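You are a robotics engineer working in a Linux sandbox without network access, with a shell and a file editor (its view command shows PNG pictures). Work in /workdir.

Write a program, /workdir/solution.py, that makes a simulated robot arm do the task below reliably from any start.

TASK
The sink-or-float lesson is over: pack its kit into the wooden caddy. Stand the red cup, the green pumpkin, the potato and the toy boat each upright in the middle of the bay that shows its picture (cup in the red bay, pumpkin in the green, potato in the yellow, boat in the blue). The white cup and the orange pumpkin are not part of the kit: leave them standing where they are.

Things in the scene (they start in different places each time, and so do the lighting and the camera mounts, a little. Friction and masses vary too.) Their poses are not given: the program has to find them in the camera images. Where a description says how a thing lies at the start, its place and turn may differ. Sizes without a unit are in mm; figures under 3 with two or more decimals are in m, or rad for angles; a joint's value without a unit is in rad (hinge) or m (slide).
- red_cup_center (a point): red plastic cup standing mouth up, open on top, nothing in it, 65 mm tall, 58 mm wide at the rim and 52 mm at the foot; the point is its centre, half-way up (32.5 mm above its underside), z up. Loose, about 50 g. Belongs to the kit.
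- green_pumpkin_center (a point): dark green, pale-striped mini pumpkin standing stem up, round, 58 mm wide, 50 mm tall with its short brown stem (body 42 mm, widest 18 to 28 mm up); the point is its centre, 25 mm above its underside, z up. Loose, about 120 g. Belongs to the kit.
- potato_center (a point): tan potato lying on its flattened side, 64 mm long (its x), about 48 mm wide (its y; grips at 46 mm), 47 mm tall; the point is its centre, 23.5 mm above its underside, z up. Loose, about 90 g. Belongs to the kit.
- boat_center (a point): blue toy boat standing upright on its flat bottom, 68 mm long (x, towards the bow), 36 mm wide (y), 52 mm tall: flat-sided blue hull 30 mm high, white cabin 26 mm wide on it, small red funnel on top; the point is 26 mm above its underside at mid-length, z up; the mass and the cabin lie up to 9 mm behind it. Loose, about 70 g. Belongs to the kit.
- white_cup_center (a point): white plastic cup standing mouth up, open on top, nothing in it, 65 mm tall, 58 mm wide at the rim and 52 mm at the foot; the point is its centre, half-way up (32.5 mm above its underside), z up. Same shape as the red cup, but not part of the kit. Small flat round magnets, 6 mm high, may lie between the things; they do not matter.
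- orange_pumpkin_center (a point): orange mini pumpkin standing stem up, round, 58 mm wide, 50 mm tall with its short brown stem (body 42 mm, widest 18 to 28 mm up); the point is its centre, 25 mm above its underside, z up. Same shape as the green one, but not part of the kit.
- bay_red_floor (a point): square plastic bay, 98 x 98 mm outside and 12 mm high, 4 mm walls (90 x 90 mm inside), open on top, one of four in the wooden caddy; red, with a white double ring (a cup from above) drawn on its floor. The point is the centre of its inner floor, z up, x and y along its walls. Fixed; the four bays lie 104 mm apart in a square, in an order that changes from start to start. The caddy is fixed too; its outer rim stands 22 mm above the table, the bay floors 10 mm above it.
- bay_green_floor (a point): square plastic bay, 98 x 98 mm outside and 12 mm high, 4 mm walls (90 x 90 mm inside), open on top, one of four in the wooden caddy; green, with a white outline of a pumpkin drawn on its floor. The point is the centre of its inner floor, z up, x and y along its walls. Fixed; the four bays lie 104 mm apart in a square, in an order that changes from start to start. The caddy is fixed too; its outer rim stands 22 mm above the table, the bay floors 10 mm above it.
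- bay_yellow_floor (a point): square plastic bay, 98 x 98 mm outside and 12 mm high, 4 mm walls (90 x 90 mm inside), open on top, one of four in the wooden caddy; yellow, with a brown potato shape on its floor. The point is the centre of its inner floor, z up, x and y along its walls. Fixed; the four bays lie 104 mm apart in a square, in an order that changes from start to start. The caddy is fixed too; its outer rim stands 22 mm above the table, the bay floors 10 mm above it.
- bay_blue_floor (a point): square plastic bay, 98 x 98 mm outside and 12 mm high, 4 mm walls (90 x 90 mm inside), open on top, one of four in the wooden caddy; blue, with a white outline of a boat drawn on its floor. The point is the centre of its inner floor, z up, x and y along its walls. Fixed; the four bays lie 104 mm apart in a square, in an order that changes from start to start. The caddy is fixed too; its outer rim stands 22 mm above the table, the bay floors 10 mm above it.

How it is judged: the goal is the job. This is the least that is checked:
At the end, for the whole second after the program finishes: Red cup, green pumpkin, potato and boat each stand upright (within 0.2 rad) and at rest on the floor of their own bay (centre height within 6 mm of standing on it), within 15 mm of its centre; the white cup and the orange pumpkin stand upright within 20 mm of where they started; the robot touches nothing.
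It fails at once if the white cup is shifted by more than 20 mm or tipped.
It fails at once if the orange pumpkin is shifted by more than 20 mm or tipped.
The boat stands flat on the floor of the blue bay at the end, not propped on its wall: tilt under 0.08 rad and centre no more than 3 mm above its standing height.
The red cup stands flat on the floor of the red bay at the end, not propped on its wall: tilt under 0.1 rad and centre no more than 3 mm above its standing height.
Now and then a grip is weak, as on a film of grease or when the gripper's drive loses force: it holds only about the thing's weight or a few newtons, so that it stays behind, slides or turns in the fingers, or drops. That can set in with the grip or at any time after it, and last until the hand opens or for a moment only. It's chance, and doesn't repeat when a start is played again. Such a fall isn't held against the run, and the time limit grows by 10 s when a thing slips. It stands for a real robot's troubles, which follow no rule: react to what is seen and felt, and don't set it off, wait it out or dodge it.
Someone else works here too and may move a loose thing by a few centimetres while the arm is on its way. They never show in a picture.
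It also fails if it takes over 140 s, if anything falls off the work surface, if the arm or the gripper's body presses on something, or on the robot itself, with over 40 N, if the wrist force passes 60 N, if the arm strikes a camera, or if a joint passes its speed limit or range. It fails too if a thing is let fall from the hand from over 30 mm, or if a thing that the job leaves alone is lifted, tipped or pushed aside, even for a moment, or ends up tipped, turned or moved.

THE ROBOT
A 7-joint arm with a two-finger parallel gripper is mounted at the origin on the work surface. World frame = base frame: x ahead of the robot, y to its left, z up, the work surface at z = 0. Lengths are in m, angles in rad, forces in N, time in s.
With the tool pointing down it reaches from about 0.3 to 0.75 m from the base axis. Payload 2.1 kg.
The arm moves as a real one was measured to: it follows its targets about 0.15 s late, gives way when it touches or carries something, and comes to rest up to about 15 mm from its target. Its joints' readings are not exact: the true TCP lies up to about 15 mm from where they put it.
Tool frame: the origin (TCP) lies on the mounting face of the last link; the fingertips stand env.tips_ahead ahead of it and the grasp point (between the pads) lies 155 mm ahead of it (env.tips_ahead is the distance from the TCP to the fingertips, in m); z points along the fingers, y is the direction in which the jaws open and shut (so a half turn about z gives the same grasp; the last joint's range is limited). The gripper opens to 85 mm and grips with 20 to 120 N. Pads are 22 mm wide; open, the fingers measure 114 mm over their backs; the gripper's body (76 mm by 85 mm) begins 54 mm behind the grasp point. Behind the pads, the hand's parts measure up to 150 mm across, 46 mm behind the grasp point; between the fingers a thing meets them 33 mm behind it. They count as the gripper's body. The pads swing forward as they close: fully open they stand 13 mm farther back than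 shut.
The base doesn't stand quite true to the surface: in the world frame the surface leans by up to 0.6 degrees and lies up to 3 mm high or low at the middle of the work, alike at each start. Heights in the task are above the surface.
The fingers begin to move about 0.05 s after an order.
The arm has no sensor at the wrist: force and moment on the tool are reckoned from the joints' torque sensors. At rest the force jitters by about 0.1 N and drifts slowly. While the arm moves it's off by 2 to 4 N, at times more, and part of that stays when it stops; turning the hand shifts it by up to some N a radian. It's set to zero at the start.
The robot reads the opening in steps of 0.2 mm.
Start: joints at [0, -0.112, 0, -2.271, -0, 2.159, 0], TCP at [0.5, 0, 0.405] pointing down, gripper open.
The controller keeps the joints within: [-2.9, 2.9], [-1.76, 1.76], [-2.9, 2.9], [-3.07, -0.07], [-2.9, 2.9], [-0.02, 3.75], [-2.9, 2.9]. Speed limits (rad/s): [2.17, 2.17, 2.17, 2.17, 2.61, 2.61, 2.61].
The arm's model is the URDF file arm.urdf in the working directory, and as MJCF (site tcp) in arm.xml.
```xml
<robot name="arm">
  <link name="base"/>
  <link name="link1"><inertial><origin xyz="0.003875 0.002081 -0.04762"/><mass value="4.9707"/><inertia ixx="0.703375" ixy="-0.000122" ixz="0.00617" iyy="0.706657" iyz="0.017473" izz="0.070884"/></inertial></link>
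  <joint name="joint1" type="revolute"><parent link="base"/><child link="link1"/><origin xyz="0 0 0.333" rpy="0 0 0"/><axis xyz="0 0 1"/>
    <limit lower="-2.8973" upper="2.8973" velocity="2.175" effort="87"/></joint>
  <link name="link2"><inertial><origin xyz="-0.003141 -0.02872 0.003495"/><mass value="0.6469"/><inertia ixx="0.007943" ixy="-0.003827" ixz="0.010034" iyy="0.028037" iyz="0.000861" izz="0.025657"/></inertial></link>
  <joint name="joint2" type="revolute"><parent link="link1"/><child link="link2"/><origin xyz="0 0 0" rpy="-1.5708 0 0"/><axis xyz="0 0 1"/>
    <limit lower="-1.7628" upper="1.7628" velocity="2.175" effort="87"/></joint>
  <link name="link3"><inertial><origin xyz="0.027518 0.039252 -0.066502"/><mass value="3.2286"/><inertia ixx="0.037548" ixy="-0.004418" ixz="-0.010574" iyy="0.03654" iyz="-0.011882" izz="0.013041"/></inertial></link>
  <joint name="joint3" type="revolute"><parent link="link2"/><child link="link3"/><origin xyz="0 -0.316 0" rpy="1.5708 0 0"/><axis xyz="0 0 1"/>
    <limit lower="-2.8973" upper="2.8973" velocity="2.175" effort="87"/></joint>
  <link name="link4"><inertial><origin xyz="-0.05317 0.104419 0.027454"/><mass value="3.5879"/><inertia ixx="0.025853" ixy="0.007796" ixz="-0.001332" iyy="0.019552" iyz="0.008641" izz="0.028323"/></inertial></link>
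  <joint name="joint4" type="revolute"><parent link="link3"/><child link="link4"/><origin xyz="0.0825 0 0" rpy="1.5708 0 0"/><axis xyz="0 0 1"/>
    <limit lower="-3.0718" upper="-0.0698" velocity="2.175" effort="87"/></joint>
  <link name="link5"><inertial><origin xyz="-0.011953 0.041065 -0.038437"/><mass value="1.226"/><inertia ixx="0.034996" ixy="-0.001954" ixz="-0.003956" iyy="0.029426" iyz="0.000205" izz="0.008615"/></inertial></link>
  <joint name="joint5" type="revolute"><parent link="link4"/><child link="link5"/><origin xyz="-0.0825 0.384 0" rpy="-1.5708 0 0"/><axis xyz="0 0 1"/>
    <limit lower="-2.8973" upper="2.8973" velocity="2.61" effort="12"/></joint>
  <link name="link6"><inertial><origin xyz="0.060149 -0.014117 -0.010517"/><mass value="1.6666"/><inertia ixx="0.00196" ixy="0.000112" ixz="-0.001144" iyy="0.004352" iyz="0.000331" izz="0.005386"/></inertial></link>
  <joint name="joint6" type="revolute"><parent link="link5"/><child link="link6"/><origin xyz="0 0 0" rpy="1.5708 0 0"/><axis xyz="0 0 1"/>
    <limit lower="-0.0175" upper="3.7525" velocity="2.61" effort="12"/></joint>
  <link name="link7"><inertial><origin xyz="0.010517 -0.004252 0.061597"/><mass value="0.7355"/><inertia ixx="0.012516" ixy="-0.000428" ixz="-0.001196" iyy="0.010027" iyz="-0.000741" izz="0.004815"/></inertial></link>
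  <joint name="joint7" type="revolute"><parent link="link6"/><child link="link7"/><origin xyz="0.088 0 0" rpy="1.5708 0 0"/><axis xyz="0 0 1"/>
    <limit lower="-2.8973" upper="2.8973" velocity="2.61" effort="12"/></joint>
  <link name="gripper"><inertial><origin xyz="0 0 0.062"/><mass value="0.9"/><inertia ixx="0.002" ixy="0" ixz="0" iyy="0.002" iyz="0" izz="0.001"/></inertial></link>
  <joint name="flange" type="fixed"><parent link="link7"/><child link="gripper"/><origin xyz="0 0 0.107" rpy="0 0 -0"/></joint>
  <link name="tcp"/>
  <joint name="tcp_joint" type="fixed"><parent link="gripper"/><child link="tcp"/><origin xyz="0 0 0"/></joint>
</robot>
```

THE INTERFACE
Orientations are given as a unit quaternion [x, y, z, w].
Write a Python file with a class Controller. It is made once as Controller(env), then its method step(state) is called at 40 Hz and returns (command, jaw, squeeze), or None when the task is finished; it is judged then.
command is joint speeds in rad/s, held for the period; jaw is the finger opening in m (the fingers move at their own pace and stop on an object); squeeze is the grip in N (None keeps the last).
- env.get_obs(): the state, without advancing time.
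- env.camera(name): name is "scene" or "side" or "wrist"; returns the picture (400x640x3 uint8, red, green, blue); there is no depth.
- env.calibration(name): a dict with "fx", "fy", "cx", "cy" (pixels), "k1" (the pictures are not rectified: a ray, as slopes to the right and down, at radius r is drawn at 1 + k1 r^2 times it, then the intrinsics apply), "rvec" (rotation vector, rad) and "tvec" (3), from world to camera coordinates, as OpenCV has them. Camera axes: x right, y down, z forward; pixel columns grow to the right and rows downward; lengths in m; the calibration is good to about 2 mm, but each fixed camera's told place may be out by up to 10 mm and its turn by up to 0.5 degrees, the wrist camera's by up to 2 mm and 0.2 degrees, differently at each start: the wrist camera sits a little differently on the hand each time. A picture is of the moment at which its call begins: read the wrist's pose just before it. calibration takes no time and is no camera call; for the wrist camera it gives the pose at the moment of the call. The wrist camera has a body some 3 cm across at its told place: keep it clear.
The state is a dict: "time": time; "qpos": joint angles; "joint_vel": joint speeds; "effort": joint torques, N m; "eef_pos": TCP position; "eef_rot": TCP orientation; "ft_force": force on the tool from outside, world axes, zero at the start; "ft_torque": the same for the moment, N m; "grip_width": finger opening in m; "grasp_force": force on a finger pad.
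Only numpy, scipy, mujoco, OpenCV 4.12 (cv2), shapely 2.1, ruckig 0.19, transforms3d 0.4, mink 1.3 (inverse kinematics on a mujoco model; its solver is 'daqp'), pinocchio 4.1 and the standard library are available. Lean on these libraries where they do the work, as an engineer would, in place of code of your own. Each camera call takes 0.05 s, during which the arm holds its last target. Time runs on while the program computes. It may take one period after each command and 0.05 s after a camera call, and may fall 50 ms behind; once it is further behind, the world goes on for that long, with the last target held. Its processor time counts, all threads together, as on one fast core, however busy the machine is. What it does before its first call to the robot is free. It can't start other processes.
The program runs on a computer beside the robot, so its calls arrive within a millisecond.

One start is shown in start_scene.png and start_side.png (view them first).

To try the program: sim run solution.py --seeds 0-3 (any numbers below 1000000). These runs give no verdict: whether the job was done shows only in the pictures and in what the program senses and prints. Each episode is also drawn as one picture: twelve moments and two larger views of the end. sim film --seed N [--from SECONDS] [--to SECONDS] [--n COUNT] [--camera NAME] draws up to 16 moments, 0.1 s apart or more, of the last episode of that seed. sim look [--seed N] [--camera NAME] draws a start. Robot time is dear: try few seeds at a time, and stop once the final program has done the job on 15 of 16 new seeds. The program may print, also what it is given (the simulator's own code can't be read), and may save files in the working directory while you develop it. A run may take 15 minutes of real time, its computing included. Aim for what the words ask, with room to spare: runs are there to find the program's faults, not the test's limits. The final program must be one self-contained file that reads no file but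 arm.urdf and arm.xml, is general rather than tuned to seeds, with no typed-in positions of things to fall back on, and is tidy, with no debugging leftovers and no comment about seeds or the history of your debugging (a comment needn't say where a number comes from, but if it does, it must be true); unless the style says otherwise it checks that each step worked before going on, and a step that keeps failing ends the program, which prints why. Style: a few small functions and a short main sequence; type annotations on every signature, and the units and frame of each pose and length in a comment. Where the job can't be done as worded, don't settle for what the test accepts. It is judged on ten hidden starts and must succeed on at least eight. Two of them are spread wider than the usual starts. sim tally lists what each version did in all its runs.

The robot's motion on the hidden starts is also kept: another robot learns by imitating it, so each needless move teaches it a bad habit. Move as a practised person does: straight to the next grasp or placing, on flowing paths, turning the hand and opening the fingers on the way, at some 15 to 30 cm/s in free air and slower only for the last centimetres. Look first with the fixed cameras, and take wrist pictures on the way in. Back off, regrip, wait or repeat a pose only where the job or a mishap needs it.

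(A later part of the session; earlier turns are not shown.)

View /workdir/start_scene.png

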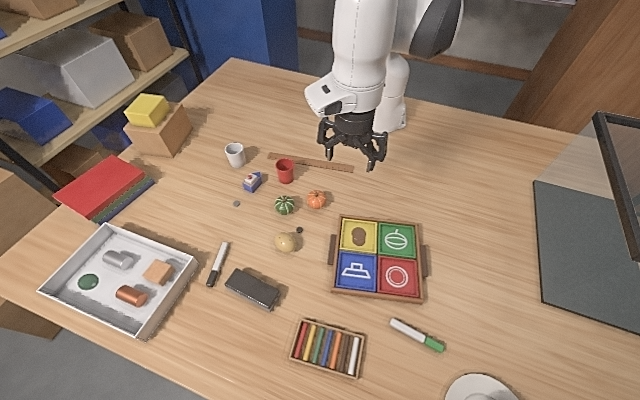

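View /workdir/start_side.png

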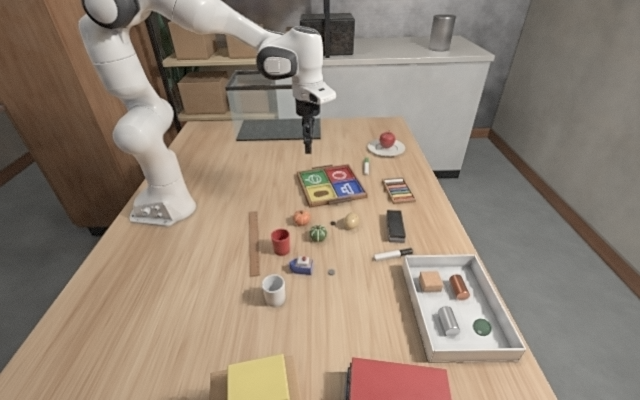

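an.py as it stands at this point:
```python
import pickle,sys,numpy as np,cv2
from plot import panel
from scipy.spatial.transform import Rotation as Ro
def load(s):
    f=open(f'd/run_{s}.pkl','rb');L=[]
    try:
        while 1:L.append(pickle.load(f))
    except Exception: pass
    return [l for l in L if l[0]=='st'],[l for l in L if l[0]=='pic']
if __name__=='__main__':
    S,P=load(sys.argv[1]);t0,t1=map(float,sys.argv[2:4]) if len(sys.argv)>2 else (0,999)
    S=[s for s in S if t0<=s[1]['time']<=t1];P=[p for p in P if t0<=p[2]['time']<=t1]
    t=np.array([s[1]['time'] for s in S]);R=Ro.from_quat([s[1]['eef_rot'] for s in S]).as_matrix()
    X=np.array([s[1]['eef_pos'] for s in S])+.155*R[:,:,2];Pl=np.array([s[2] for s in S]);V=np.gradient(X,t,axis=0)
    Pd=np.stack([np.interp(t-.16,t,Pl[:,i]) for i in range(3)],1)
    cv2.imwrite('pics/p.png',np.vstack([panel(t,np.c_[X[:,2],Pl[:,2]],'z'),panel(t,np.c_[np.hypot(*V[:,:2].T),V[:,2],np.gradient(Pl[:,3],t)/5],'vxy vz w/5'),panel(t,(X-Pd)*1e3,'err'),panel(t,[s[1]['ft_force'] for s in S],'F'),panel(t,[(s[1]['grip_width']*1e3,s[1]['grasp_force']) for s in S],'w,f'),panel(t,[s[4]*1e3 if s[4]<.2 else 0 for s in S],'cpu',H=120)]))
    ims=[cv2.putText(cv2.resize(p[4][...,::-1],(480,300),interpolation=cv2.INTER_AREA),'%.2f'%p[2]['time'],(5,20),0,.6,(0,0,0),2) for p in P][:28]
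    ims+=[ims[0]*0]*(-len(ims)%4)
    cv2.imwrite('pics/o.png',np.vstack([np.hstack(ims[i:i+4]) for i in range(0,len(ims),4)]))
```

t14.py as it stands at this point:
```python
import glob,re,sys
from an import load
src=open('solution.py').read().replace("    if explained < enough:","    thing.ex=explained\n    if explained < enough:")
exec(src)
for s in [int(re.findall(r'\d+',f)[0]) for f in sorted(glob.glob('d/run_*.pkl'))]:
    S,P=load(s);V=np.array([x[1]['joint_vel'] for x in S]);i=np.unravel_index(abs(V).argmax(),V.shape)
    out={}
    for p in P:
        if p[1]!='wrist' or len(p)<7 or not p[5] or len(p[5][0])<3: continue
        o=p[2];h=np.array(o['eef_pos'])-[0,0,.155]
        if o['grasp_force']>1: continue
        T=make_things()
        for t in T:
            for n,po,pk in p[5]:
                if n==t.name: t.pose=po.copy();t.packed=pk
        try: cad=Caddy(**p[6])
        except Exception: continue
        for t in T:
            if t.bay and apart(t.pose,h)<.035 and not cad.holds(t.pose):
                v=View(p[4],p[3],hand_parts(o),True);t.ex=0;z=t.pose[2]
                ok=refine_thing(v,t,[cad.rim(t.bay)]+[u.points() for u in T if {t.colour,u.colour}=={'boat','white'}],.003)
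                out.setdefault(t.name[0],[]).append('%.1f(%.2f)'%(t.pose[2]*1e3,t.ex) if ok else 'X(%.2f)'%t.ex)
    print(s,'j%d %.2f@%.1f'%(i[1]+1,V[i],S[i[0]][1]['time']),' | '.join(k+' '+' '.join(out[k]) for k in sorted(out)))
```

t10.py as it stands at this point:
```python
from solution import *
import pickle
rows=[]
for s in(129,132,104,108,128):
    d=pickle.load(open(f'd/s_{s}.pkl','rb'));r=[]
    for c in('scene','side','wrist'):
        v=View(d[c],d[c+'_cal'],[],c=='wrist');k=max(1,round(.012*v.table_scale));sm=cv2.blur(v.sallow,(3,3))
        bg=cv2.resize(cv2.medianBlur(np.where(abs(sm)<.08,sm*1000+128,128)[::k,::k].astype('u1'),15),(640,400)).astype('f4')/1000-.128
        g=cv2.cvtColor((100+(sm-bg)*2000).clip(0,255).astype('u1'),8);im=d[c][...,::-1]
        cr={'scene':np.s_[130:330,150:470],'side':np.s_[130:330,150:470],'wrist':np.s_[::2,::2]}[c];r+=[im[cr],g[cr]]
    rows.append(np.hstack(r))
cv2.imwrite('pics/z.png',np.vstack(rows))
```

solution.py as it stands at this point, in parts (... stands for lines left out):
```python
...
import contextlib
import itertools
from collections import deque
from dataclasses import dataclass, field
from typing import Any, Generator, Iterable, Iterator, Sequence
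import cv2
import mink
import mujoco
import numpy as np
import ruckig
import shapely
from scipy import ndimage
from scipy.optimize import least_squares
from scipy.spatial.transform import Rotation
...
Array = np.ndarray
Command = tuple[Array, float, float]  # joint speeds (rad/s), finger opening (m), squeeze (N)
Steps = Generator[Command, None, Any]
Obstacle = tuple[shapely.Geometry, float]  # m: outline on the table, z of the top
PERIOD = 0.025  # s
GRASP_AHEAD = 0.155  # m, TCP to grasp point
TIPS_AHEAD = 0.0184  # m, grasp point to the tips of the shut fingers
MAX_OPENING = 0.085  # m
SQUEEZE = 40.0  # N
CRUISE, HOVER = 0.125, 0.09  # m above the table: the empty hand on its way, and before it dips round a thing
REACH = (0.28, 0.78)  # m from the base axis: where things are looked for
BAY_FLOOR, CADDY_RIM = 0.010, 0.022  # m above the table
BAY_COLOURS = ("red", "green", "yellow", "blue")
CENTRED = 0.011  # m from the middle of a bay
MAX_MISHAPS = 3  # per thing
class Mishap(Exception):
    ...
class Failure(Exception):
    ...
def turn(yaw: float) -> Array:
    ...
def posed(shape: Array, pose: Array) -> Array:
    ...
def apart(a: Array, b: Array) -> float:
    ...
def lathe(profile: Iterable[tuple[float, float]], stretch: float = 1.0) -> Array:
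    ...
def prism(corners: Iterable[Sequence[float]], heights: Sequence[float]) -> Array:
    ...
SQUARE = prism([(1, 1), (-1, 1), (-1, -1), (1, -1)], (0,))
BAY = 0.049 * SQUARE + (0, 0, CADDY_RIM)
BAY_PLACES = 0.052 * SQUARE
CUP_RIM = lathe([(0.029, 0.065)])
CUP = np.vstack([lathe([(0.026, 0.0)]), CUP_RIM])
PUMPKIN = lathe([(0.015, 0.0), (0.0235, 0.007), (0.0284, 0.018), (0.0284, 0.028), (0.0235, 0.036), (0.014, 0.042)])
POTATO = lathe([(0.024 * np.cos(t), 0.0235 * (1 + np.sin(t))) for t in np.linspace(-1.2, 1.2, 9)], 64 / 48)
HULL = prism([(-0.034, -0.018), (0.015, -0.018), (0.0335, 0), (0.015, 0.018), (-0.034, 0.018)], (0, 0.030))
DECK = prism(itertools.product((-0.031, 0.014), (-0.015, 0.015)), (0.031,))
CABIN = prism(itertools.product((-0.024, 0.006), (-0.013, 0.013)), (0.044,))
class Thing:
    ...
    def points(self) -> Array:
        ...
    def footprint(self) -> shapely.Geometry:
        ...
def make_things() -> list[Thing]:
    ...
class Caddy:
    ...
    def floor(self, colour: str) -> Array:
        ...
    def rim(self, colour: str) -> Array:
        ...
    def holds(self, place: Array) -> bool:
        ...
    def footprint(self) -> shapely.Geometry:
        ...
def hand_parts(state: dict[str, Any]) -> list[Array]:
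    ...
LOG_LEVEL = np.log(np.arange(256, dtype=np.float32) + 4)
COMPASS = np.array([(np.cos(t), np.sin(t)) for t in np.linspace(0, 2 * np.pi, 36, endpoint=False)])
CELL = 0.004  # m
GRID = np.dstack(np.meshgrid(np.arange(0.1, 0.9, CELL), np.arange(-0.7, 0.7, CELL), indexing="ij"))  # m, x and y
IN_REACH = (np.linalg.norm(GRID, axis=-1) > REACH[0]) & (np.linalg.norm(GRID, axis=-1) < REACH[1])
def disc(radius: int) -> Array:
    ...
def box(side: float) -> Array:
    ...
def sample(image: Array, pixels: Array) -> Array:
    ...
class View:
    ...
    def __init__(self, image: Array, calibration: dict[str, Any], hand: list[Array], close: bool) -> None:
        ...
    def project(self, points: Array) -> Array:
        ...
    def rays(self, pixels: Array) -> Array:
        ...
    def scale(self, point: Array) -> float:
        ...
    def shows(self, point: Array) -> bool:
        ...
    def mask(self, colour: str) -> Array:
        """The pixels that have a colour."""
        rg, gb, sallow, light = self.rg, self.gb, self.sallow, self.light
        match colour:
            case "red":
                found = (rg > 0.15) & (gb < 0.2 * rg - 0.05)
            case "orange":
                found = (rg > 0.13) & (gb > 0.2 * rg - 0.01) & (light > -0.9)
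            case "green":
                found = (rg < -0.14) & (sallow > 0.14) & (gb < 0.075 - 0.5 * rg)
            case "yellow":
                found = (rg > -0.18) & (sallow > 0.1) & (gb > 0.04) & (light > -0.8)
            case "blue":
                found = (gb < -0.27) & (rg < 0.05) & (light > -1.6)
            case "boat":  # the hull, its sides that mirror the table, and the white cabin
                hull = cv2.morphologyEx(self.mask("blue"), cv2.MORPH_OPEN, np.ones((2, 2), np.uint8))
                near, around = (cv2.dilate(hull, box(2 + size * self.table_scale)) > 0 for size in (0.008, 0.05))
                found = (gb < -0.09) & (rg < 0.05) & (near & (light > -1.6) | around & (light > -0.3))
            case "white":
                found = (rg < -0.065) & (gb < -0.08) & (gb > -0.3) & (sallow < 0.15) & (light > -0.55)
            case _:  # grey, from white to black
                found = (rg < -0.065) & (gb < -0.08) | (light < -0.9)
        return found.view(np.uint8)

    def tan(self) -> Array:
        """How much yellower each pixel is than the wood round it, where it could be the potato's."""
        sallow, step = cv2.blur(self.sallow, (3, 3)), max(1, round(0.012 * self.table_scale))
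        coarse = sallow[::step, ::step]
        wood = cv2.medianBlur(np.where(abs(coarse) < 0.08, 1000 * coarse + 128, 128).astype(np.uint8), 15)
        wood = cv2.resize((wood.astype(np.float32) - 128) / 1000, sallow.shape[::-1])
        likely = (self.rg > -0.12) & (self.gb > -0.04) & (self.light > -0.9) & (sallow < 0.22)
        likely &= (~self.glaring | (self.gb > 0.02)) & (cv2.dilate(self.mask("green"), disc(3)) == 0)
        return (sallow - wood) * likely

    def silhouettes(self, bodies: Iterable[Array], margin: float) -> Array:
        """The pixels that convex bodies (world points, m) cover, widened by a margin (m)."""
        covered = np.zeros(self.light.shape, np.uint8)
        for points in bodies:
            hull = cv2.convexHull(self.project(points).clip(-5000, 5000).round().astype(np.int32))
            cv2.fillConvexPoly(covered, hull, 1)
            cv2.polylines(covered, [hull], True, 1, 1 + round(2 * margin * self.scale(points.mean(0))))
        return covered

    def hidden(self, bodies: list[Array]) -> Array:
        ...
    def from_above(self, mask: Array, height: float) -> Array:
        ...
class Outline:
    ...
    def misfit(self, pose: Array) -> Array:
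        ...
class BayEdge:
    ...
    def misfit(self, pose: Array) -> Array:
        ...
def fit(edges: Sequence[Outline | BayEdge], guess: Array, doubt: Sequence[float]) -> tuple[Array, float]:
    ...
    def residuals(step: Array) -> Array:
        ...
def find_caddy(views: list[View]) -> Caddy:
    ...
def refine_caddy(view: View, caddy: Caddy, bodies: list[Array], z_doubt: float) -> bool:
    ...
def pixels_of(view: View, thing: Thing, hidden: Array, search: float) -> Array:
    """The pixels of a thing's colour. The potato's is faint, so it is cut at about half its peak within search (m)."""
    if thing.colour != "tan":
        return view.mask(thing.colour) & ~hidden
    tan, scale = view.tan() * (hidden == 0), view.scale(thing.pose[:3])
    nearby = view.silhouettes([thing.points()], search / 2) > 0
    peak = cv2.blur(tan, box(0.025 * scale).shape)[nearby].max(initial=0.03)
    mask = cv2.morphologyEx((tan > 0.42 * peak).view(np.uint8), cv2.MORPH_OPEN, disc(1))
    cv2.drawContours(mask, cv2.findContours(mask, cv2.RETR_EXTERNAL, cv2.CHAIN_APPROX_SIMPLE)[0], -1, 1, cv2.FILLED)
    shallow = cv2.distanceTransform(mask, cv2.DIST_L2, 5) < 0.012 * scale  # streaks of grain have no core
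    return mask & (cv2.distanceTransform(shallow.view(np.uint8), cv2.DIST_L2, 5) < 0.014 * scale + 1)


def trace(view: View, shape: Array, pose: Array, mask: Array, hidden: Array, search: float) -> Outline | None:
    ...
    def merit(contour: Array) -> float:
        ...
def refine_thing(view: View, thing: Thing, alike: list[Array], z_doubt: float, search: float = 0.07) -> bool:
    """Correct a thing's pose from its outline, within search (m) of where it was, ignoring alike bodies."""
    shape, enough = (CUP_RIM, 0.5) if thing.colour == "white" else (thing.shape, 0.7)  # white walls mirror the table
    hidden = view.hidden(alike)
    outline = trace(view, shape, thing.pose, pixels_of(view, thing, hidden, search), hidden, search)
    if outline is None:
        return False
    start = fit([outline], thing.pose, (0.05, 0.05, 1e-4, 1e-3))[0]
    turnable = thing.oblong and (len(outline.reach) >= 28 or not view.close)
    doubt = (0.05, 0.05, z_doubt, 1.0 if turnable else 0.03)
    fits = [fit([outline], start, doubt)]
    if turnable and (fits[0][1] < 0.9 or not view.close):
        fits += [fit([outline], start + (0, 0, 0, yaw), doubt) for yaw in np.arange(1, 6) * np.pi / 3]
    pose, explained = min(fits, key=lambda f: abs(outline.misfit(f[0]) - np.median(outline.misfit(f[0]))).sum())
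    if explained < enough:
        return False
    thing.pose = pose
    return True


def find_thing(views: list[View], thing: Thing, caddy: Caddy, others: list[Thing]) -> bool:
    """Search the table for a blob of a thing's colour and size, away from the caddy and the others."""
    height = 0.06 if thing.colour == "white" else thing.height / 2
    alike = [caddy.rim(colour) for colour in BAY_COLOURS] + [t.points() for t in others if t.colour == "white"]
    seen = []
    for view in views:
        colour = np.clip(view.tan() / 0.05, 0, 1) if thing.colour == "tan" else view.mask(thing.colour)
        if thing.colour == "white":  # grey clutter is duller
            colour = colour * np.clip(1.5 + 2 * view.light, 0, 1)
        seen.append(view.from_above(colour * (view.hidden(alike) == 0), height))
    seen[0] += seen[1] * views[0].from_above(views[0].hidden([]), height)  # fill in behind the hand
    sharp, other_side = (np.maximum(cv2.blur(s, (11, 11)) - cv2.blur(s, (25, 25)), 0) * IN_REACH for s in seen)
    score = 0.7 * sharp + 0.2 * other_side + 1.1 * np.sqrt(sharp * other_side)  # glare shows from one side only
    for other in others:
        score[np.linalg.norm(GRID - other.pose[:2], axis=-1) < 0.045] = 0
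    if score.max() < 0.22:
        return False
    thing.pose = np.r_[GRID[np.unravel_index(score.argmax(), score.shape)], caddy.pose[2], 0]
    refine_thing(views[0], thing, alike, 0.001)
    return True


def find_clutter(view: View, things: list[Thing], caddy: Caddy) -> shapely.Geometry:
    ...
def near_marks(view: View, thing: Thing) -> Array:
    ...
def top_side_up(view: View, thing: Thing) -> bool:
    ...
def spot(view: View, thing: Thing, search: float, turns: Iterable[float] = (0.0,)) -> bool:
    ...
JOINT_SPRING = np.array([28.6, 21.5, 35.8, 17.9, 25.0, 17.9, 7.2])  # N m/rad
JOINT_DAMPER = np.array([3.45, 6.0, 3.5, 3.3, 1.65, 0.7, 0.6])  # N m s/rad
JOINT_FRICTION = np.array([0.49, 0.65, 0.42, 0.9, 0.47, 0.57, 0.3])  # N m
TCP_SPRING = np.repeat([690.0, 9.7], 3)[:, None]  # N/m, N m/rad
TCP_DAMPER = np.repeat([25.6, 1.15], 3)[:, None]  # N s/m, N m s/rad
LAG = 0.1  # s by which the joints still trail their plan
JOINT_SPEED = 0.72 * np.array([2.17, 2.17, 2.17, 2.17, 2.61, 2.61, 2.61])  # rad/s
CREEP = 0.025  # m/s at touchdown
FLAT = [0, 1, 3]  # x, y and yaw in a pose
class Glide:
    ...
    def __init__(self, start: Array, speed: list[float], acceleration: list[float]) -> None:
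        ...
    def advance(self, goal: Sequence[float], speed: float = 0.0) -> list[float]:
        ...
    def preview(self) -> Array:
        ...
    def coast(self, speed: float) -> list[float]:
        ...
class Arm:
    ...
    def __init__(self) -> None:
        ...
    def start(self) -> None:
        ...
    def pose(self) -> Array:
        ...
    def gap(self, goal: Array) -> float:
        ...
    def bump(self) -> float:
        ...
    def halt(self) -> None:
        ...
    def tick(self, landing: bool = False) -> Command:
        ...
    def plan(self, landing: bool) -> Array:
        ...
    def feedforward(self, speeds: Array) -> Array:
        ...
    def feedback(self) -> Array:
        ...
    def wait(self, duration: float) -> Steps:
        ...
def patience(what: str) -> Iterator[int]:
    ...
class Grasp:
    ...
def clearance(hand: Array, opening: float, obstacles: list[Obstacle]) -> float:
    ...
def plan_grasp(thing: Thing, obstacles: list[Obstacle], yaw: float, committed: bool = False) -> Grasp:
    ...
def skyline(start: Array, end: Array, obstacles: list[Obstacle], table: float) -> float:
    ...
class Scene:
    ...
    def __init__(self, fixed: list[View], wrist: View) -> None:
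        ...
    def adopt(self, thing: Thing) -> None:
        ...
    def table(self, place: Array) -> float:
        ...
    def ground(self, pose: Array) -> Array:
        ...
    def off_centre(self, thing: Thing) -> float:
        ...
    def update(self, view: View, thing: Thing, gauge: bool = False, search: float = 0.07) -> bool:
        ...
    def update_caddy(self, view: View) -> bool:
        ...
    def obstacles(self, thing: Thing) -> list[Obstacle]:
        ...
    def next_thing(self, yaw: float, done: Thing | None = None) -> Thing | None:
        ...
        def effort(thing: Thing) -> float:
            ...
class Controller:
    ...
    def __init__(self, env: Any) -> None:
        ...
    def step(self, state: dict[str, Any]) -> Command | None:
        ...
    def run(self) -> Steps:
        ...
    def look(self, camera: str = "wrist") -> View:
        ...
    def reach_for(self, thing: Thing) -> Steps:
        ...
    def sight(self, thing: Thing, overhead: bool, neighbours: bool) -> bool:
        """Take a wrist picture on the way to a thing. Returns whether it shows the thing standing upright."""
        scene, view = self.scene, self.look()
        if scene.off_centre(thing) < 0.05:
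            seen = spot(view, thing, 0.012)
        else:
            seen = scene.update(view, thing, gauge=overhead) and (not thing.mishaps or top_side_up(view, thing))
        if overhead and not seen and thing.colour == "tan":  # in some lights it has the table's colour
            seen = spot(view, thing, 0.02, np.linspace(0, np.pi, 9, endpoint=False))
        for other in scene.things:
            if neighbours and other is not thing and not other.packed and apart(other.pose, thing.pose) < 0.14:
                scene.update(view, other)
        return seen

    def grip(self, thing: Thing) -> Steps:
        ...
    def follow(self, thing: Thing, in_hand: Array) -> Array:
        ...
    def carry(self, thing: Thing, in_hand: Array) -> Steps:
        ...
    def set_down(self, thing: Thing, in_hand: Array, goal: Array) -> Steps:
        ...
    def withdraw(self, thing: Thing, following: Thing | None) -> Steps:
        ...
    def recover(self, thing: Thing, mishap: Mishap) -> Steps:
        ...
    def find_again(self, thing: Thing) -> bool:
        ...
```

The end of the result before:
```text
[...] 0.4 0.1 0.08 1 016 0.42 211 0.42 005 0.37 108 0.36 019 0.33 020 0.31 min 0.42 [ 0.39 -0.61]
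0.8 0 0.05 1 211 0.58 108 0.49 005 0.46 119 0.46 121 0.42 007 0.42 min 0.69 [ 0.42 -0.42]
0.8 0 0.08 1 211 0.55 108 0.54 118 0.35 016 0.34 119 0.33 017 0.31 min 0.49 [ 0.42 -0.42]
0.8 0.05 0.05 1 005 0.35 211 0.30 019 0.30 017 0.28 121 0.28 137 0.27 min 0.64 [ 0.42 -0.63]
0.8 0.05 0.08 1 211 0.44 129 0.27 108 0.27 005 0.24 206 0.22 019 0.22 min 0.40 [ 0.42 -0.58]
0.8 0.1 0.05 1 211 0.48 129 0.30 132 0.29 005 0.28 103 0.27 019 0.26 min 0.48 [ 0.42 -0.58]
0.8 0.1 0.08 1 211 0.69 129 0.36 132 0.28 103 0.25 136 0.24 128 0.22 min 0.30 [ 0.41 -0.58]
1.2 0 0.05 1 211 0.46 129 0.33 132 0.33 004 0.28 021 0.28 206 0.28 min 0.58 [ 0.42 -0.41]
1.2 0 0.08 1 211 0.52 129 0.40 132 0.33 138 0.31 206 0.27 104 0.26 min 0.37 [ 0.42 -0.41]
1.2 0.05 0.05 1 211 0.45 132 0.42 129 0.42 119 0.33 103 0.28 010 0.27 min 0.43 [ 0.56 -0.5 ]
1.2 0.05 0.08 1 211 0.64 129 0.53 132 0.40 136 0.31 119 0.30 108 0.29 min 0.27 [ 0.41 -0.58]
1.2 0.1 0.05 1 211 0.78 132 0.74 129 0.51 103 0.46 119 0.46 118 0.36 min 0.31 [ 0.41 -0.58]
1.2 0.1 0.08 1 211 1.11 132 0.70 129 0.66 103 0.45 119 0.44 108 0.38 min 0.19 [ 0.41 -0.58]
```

```bash
cd /workdir; cp solution.py keep.py; python - <<'E'
s=open('solution.py').read()
a=s.index("    def tan(self)");b=s.index("    def silhouettes(")
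s=s[:a]+'''    def tan(self) -> Array:
        """How much yellower each pixel is than the wood round it, shadows aside; zero for all other colours."""
        woody, step = self.mask("tan"), max(1, round(0.012 * self.table_scale))
        yellow = cv2.blur(self.gb - 0.8 * self.rg + 0.05 * self.light, (3, 3))
        wood = cv2.medianBlur(np.clip(128 + 1000 * (yellow * woody)[::step, ::step], 0, 255).astype(np.uint8), 15)
        return (yellow - cv2.resize((wood.astype(np.float32) - 128) / 1000, yellow.shape[::-1])) * woody

'''+s[b:]
s=s.replace('''            case _:  # grey''','''            case "tan":  # the potato, but the table as well
                found = (rg > -0.12) & (rg < 0.16) & (gb > -0.06) & (sallow > -0.1) & (sallow < 0.22) & (light > -0.9)
                found &= ~self.glaring | (gb > 0.02)
            case _:  # grey''')
a=s.index("    alike = [caddy.rim(colour) for colour in BAY_COLOURS] + [t.points() for t in others");b=s.index("    seen[0] +=")
s=s[:a]+'''    alike = [caddy.rim(colour) for colour in BAY_COLOURS]
    alike += [t.points() for t in others if t.colour == "white" or thing.colour == "tan"]
    seen = [view.from_above(evidence(view, thing.colour) * (view.hidden(alike) == 0), height) for view in views]
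'''+s[b:]
s=s.replace("    sharp, other_side = (np.maximum(cv2.blur(s, (11, 11)) - cv2.blur(s, (25, 25)), 0) * IN_REACH for s in seen)","    sharp, other_side = ((cv2.blur(s, (11, 11)) - cv2.blur(s.clip(0), (25, 25))).clip(0) * IN_REACH for s in seen)")
s=s.replace('''def find_thing(''','''def evidence(view: View, colour: str) -> Array:
    """How much each pixel speaks for (up to 1) or against (down to -1) a thing of a colour."""
    mask = view.mask(colour)
    if colour == "tan":
        return np.clip(view.tan() / 0.05, 0, 1) * cv2.erode(mask, disc(1)) - (mask == 0)
    if colour == "white":  # grey clutter is duller
        return mask * np.clip(1.5 + 2 * view.light, 0, 1)
    return mask


def find_thing(''')
open('solution.py','w').write(s)
E
cat > t20.py <<'E'
import glob,re,sys
from an import load
L=[]
exec(open('keep.py').read())
for s in [int(re.findall(r'\d+',f)[0]) for f in sorted(glob.glob('d/run_*.pkl'))]:
    S,P=load(s)
    for p in P:
        if p[1]!='wrist' or len(p)<7 or not p[5] or len(p[5][0])<3: continue
        o=p[2];h=np.array(o['eef_pos'])-[0,0,.155]
        if o['grasp_force']>1: continue
        try: cad=dict(p[6]);c=Caddy(**cad)
        except Exception: continue
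        po=[x[1] for x in p[5] if x[0]=='potato'][0].copy()
        if s==211: po=np.array([.608,-.33,0,0])
        if apart(po,h)<(.1 if s==211 else .035) and not c.holds(po): L.append((s,p,po,cad))
base=None
for name,src in [('old',open('keep.py').read())]+[(k,open('solution.py').read().replace("0.8 * self.rg + 0.05 * self.light","%s * self.rg + %s * self.light"%k[:2]).replace("0.42 * peak","%s * peak"%k[2])) for k in eval(sys.argv[1])]:
    exec(src.replace("    if explained < enough:","    thing.ex=explained\n    if explained < enough:"));R=[]
    for s,p,po,cad in L:
        t=make_things()[5];t.pose=po.copy();t.ex=0;v=View(p[4],p[3],hand_parts(p[2]),True)
        ok=refine_thing(v,t,[Caddy(**cad).rim('yellow')],.003);R.append(np.r_[t.pose,ok,t.ex])
    R=np.array(R);base=R if base is None else base;m=(R[:,4]*base[:,4])>0;d=(R-base)[m];d[:,3]=(d[:,3]+np.pi/2)%np.pi-np.pi/2
    print(name,'fail',[(L[i][0],round(R[i,5],2)) for i in np.where(R[:,4]==0)[0]],len(L),'ex %.3f'%R[:,5].mean(),'n<.9',(R[:,5]<.9).sum(),'maxd',(abs(d[:,:4]).max(0)*[1e3,1e3,1e3,57]).round(1),'dz %.1f'%(d[:,2].mean()*1e3))
E
timeout 900 python t20.py "[(.8,.05,.42),(.8,.05,.55),(1,.05,.42),(1,.03,.5),(1.2,0,.42),(.6,.08,.42),(.8,.08,.42)]" | sed 's/np.float64//g'; timeout 600 python t9.py | awk '{print $1,$(NF-1),$NF}' | tr '\n' ';'
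```

```text
old fail [(129, (0.58)), (211, (0.31)), (211, (0.42)), (211, (0.33))] 41 ex 0.928 n<.9 6 maxd [0. 0. 0. 0.] dz 0.0
(0.8, 0.05, 0.42) fail [(211, (0.59))] 41 ex 0.985 n<.9 2 maxd [2.4 2.2 4.1 4.6] dz 0.3
(0.8, 0.05, 0.55) fail [(211, (0.39))] 41 ex 0.975 n<.9 2 maxd [1.7 1.3 4.7 5.1] dz -1.9
(1, 0.05, 0.42) fail [(211, (0.53))] 41 ex 0.978 n<.9 3 maxd [1.6 1.4 2.7 2.9] dz -0.3
(1, 0.03, 0.5) fail [(211, (0.55))] 41 ex 0.982 n<.9 2 maxd [1.7 1.5 3.3 3.5] dz -1.0
(1.2, 0, 0.42) fail [(211, (0.68))] 41 ex 0.973 n<.9 3 maxd [2.4 2.2 3.5 3.3] dz 0.9
(0.6, 0.08, 0.42) fail [(211, (0.42))] 41 ex 0.973 n<.9 4 maxd [2.3 1.9 3.8 7.2] dz -0.3
(0.8, 0.08, 0.42) fail [(211, (0.22))] 41 ex 0.955 n<.9 6 maxd [ 2.4  3.   4.4 10.7] dz -1.1
000 ta 1.2/0.1;001 ta 1.1/0.1;002 ta 1.2/0.1;003 ta 1.1/0.2;004 ta 1.1/0.1;005 ta 1.2/0.4;006 ta 1.2/0.2;007 ta 1.2/0.2;008 ta 1.2/0.1;009 ta 1.2/0.2;010 ta 1.0/0.1;011 ta 1.2/0.1;012 ta 1.0/0.1;013 ta 1.2/0.1;014 ta 1.1/0.1;015 ta 1.0/0.1;016 ta 1.0/0.2;017 ta 1.1/0.3;018 ta 1.0/0.1;019 ta 1.1/0.2;020 ta 1.1/0.2;021 ta 1.2/0.3;022 ta 1.1/0.2;100 ta 1.0/0.1;101 ta 1.0/0.1;102 ta 1.0/0.2;103 ta 0.9/0.1;104 ta 1.0/0.1;105 ta 1.1/0.1;106 ta 1.2/0.1;107 ta 1.2/0.1;108 ta 0.8/0.2;109 ta 1.2/0.1;110 ta 1.1/0.1;111 ta 1.3/0.1;112 ta 1.2/0.1;113 ta 1.1/0.1;114 ta 1.0/0.1;115 ta 1.1/0.1;116 ta 1.1/0.2;117 ta 1.0/0.1;118 ta 1.0/0.1;119 ta 1.1/0.2;120 ta 1.2/0.1;121 ta 1.1/0.2;122 ta 1.2/0.1;123 ta 1.0/0.2;124 ta 1.1/0.1;125 ta 1.2/0.2;126 ta 1.1/0.1;127 ta 1.1/0.1;128 ta 0.9/0.2;129 ta 1.1/0.2;130 ta 1.1/0.2;131 ta 1.1/0.2;132 ta 0.9/0.1;133 ta 0.9/0.1;134 ta 1.1/0.2;135 ta 1.2/0.1;136 ta 1.0/0.2;137 ta 1.1/0.2;138 ta 1.0/0.1;139 ta 1.1/0.1;206 ta 1.1/0.2;211 ta 0.6/0.2;[[ -0.1 -1.8];[ -0.1 -2.4];[ -0. -1.4];[ -0. -1.7];[ -0.1 -1490.8];[ -0. -976.2];[ 0. 1.9];[ -0. 1.7];[ 2. ];[ 0.1 1.3];[ 0.1 5903.9];[ 0. 6649.6];[ 0. 253.2]];
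```

```bash
cd /workdir; python - <<'E'
s=open('solution.py').read()
s=s.replace('''            seen = spot(view, thing, 0.02, np.linspace(0, np.pi, 9, endpoint=False))
''','''            seen = (spot(view, thing, 0.02, np.linspace(0, np.pi, 9, endpoint=False))
                    and sample(view.mask("tan"), view.project(thing.points())).mean() > 0.9)
''')
open('solution.py','w').write(s)
E
cat grab.py; ls *.sh; ls *.pkl 2>/dev/null | head -3
```

```text
import numpy as np, cv2, pickle, time, os, glob
class Controller:
    def __init__(s, env):
        s.env=env
        n=int(env.calibration('scene')['tvec'][2]*1e7)%100000; print(n)
        d={'obs':env.get_obs(),'tips':env.tips_ahead}
        for c in ('scene','side','wrist'):
            d[c+'_cal']=env.calibration(c); d[c]=env.camera(c)
        pickle.dump(d,open(f'd/s{n:05d}.pkl','wb'))
        if n==0: print({k:v for k,v in d.items() if k not in('scene','side','wrist')}, dir(env))
    def step(s,st): return None
go.sh
```

```bash
cd /workdir; timeout 3000 sim run grab.py --seeds 300-335 > g.txt; python - <<'E'
import re,os
for l in open('g.txt'):
    if m:=re.match(r'seed (\d+):',l): s=m[1]
    if m:=re.fullmatch(r'\s*(\d+)\s*',l): os.replace('d/s%05d.pkl'%int(m[1]),f'd/s_{s}.pkl')
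E
sed "s#d/s_\*.pkl#d/s_3*.pkl#" t9.py > t9b.py; timeout 300 python t9b.py
```

View /workdir/pics/z.png

```text
300 re 1.0/0.3 gr 1.2/0.1 or 0.9/0.3 wh 0.8/0.4 bo 0.9/0.2 ta 0.7/0.3
301 re 1.1/0.1 gr 1.3/0.4 or 1.2/0.3 wh 1.3/0.6 bo 0.9/0.2 ta 1.2/0.1
302 re 1.0/0.1 gr 1.3/0.3 or 0.9/0.3 wh 1.4/0.5 bo 1.0/0.1 ta 1.0/0.3
303 re 1.0/0.1 gr 1.1/0.1 or 1.2/0.3 wh 0.9/0.5 bo 1.2/0.2 ta 1.0/0.2
304 re 1.0/0.1 gr 1.2/0.3 or 1.2/0.2 wh 1.2/0.3 bo 1.0/0.2 ta 1.1/0.1
305 re 1.1/0.1 gr 1.1/0.1 or 0.8/0.3 wh 1.3/0.4 bo 0.8/0.1 ta 0.9/0.1
306 re 0.9/0.2 gr 0.9/0.2 or 1.0/0.3 wh 1.1/0.4 bo 1.0/0.2 ta 1.1/0.5
307 re 1.0/0.1 gr 1.2/0.2 or 1.2/0.3 wh 1.2/0.4 bo 1.1/0.2 ta 1.2/0.3
308 re 0.9/0.3 gr 1.2/0.1 or 0.9/0.2 wh 0.8/0.4 bo 0.9/0.1 ta 1.2/0.1
309 re 1.1/0.1 gr 1.2/0.5 or 1.2/0.1 wh 1.2/0.4 bo 1.1/0.2 ta 1.1/0.1
310 re 1.0/0.1 gr 1.1/0.3 or 1.1/0.2 wh! 1.1/0.6 bo 1.0/0.2 ta 1.1/0.3
311 re 1.0/0.1 gr 1.1/0.0 or 0.9/0.3 wh 1.4/0.5 bo 1.0/0.1 ta 0.9/0.2
312 re 0.9/0.2 gr 1.0/0.3 or 1.0/0.3 wh 0.9/0.6 bo 0.7/0.2 ta 1.0/0.2
313 re 1.1/0.2 gr 1.2/0.3 or 0.8/0.2 wh 1.3/0.5 bo 0.9/0.6 ta 0.7/0.2
314 re 1.0/0.1 gr 1.3/0.1 or 1.0/0.3 wh 1.1/0.5 bo 0.9/0.3 ta 1.2/0.1
315 re 1.0/0.1 gr 1.4/0.0 or 1.1/0.3 wh 1.3/0.5 bo 0.9/0.1 ta 1.2/0.1
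316 re 1.0/0.2 gr 1.3/0.4 or 1.1/0.3 wh 1.2/0.6 bo 1.1/0.0 ta 1.2/0.1
317 re 1.1/0.2 gr 1.2/0.0 or 1.0/0.1 wh! 1.2/0.5 bo! 1.1/0.0 ta 1.0/0.1
318 re 1.0/0.2 gr 1.1/0.2 or 1.1/0.3 wh 1.2/0.4 bo 1.0/0.1 ta 1.0/0.1
319 re 1.0/0.4 gr 1.1/0.3 or 1.0/0.2 wh! 0.6/0.5 bo 0.9/0.3 ta 1.2/0.5
320 re 1.0/0.3 gr 1.2/0.3 or 1.0/0.2 wh 1.2/0.8 bo 1.1/0.2 ta 1.0/0.2
321 re 1.0/0.3 gr 1.3/0.0 or 1.1/0.6 wh 1.1/0.6 bo 1.1/0.1 ta 1.0/0.2
322 re 0.9/0.3 gr 1.2/0.0 or 1.1/0.4 wh 1.1/0.5 bo 1.0/0.0 ta 1.1/0.1
323 re 1.0/0.1 gr 1.2/0.1 or 1.1/0.2 wh 1.4/0.5 bo 1.0/0.2 ta 0.9/0.3
324 re 1.0/0.1 gr 1.4/0.0 or 1.1/0.2 wh 1.1/0.5 bo 1.0/0.1 ta 1.1/0.2
325 re 1.2/0.2 gr 1.1/0.0 or 1.0/0.3 wh 1.2/0.5 bo 0.9/0.0 ta 1.1/0.1
326 re 1.0/0.2 gr 1.3/0.1 or 1.1/0.3 wh 1.2/0.5 bo 0.9/0.2 ta 1.0/0.2
327 re 1.0/0.3 gr 1.2/0.0 or 0.8/0.1 wh 1.2/0.3 bo 0.9/0.2 ta 1.1/0.4
328 re 1.0/0.1 gr 1.4/0.5 or 1.0/0.3 wh 1.1/0.4 bo 1.0/0.3 ta 1.0/0.3
329 re 1.1/0.3 gr 1.1/0.2 or 0.9/0.3 wh 1.0/0.7 bo 1.1/0.2 ta 1.0/0.3
330 re 1.0/0.1 gr 1.4/0.0 or 1.2/0.2 wh 1.3/0.5 bo 1.1/0.1 ta 1.1/0.1
331 re 0.9/0.1 gr 1.2/0.1 or 1.0/0.2 wh 1.2/0.6 bo 1.0/0.3 ta 0.9/0.1
332 re 1.0/0.1 gr 1.2/0.1 or 0.9/0.3 wh 1.2/0.6 bo 1.1/0.2 ta 1.0/0.1
333 re 1.0/0.1 gr 1.4/0.1 or 1.2/0.3 wh 1.2/0.5 bo 1.1/0.2 ta 1.1/0.1
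334 re 1.0/0.1 gr 1.2/0.4 or 1.1/0.3 wh 1.2/0.5 bo 1.0/0.2 ta 1.2/0.3
335 re 1.1/0.1 gr 1.1/0.0 or 1.2/0.1 wh 1.2/0.5 bo 1.0/0.1 ta 1.1/0.4
[[  357.8  -441.9    -0.1    -2.3]
 [  350.3  -444.3    -0.1    -1.7]
 [  391.7  -452.5    -0.     -1.2]
 [  168.   -412.     -0.1    -1.6]
 [  341.4  -465.6    -0.1 -1016.9]
 [  333.   -467.     -0.   -462.4]
 [  443.     63.4    -0.   -248.5]] [[ 695.7   29.3    0.     2. ]
 [ 685.3   32.4   -0.     1.2]
 [ 619.7   43.3    0.     1. ]
 [ 701.2  540.     0.     1.7]
 [ 686.9   23.1    0.1 5814.8]
 [ 719.8   45.5    0.1 6452.3]
 [ 639.6  324.3    0.   243.7]]
```

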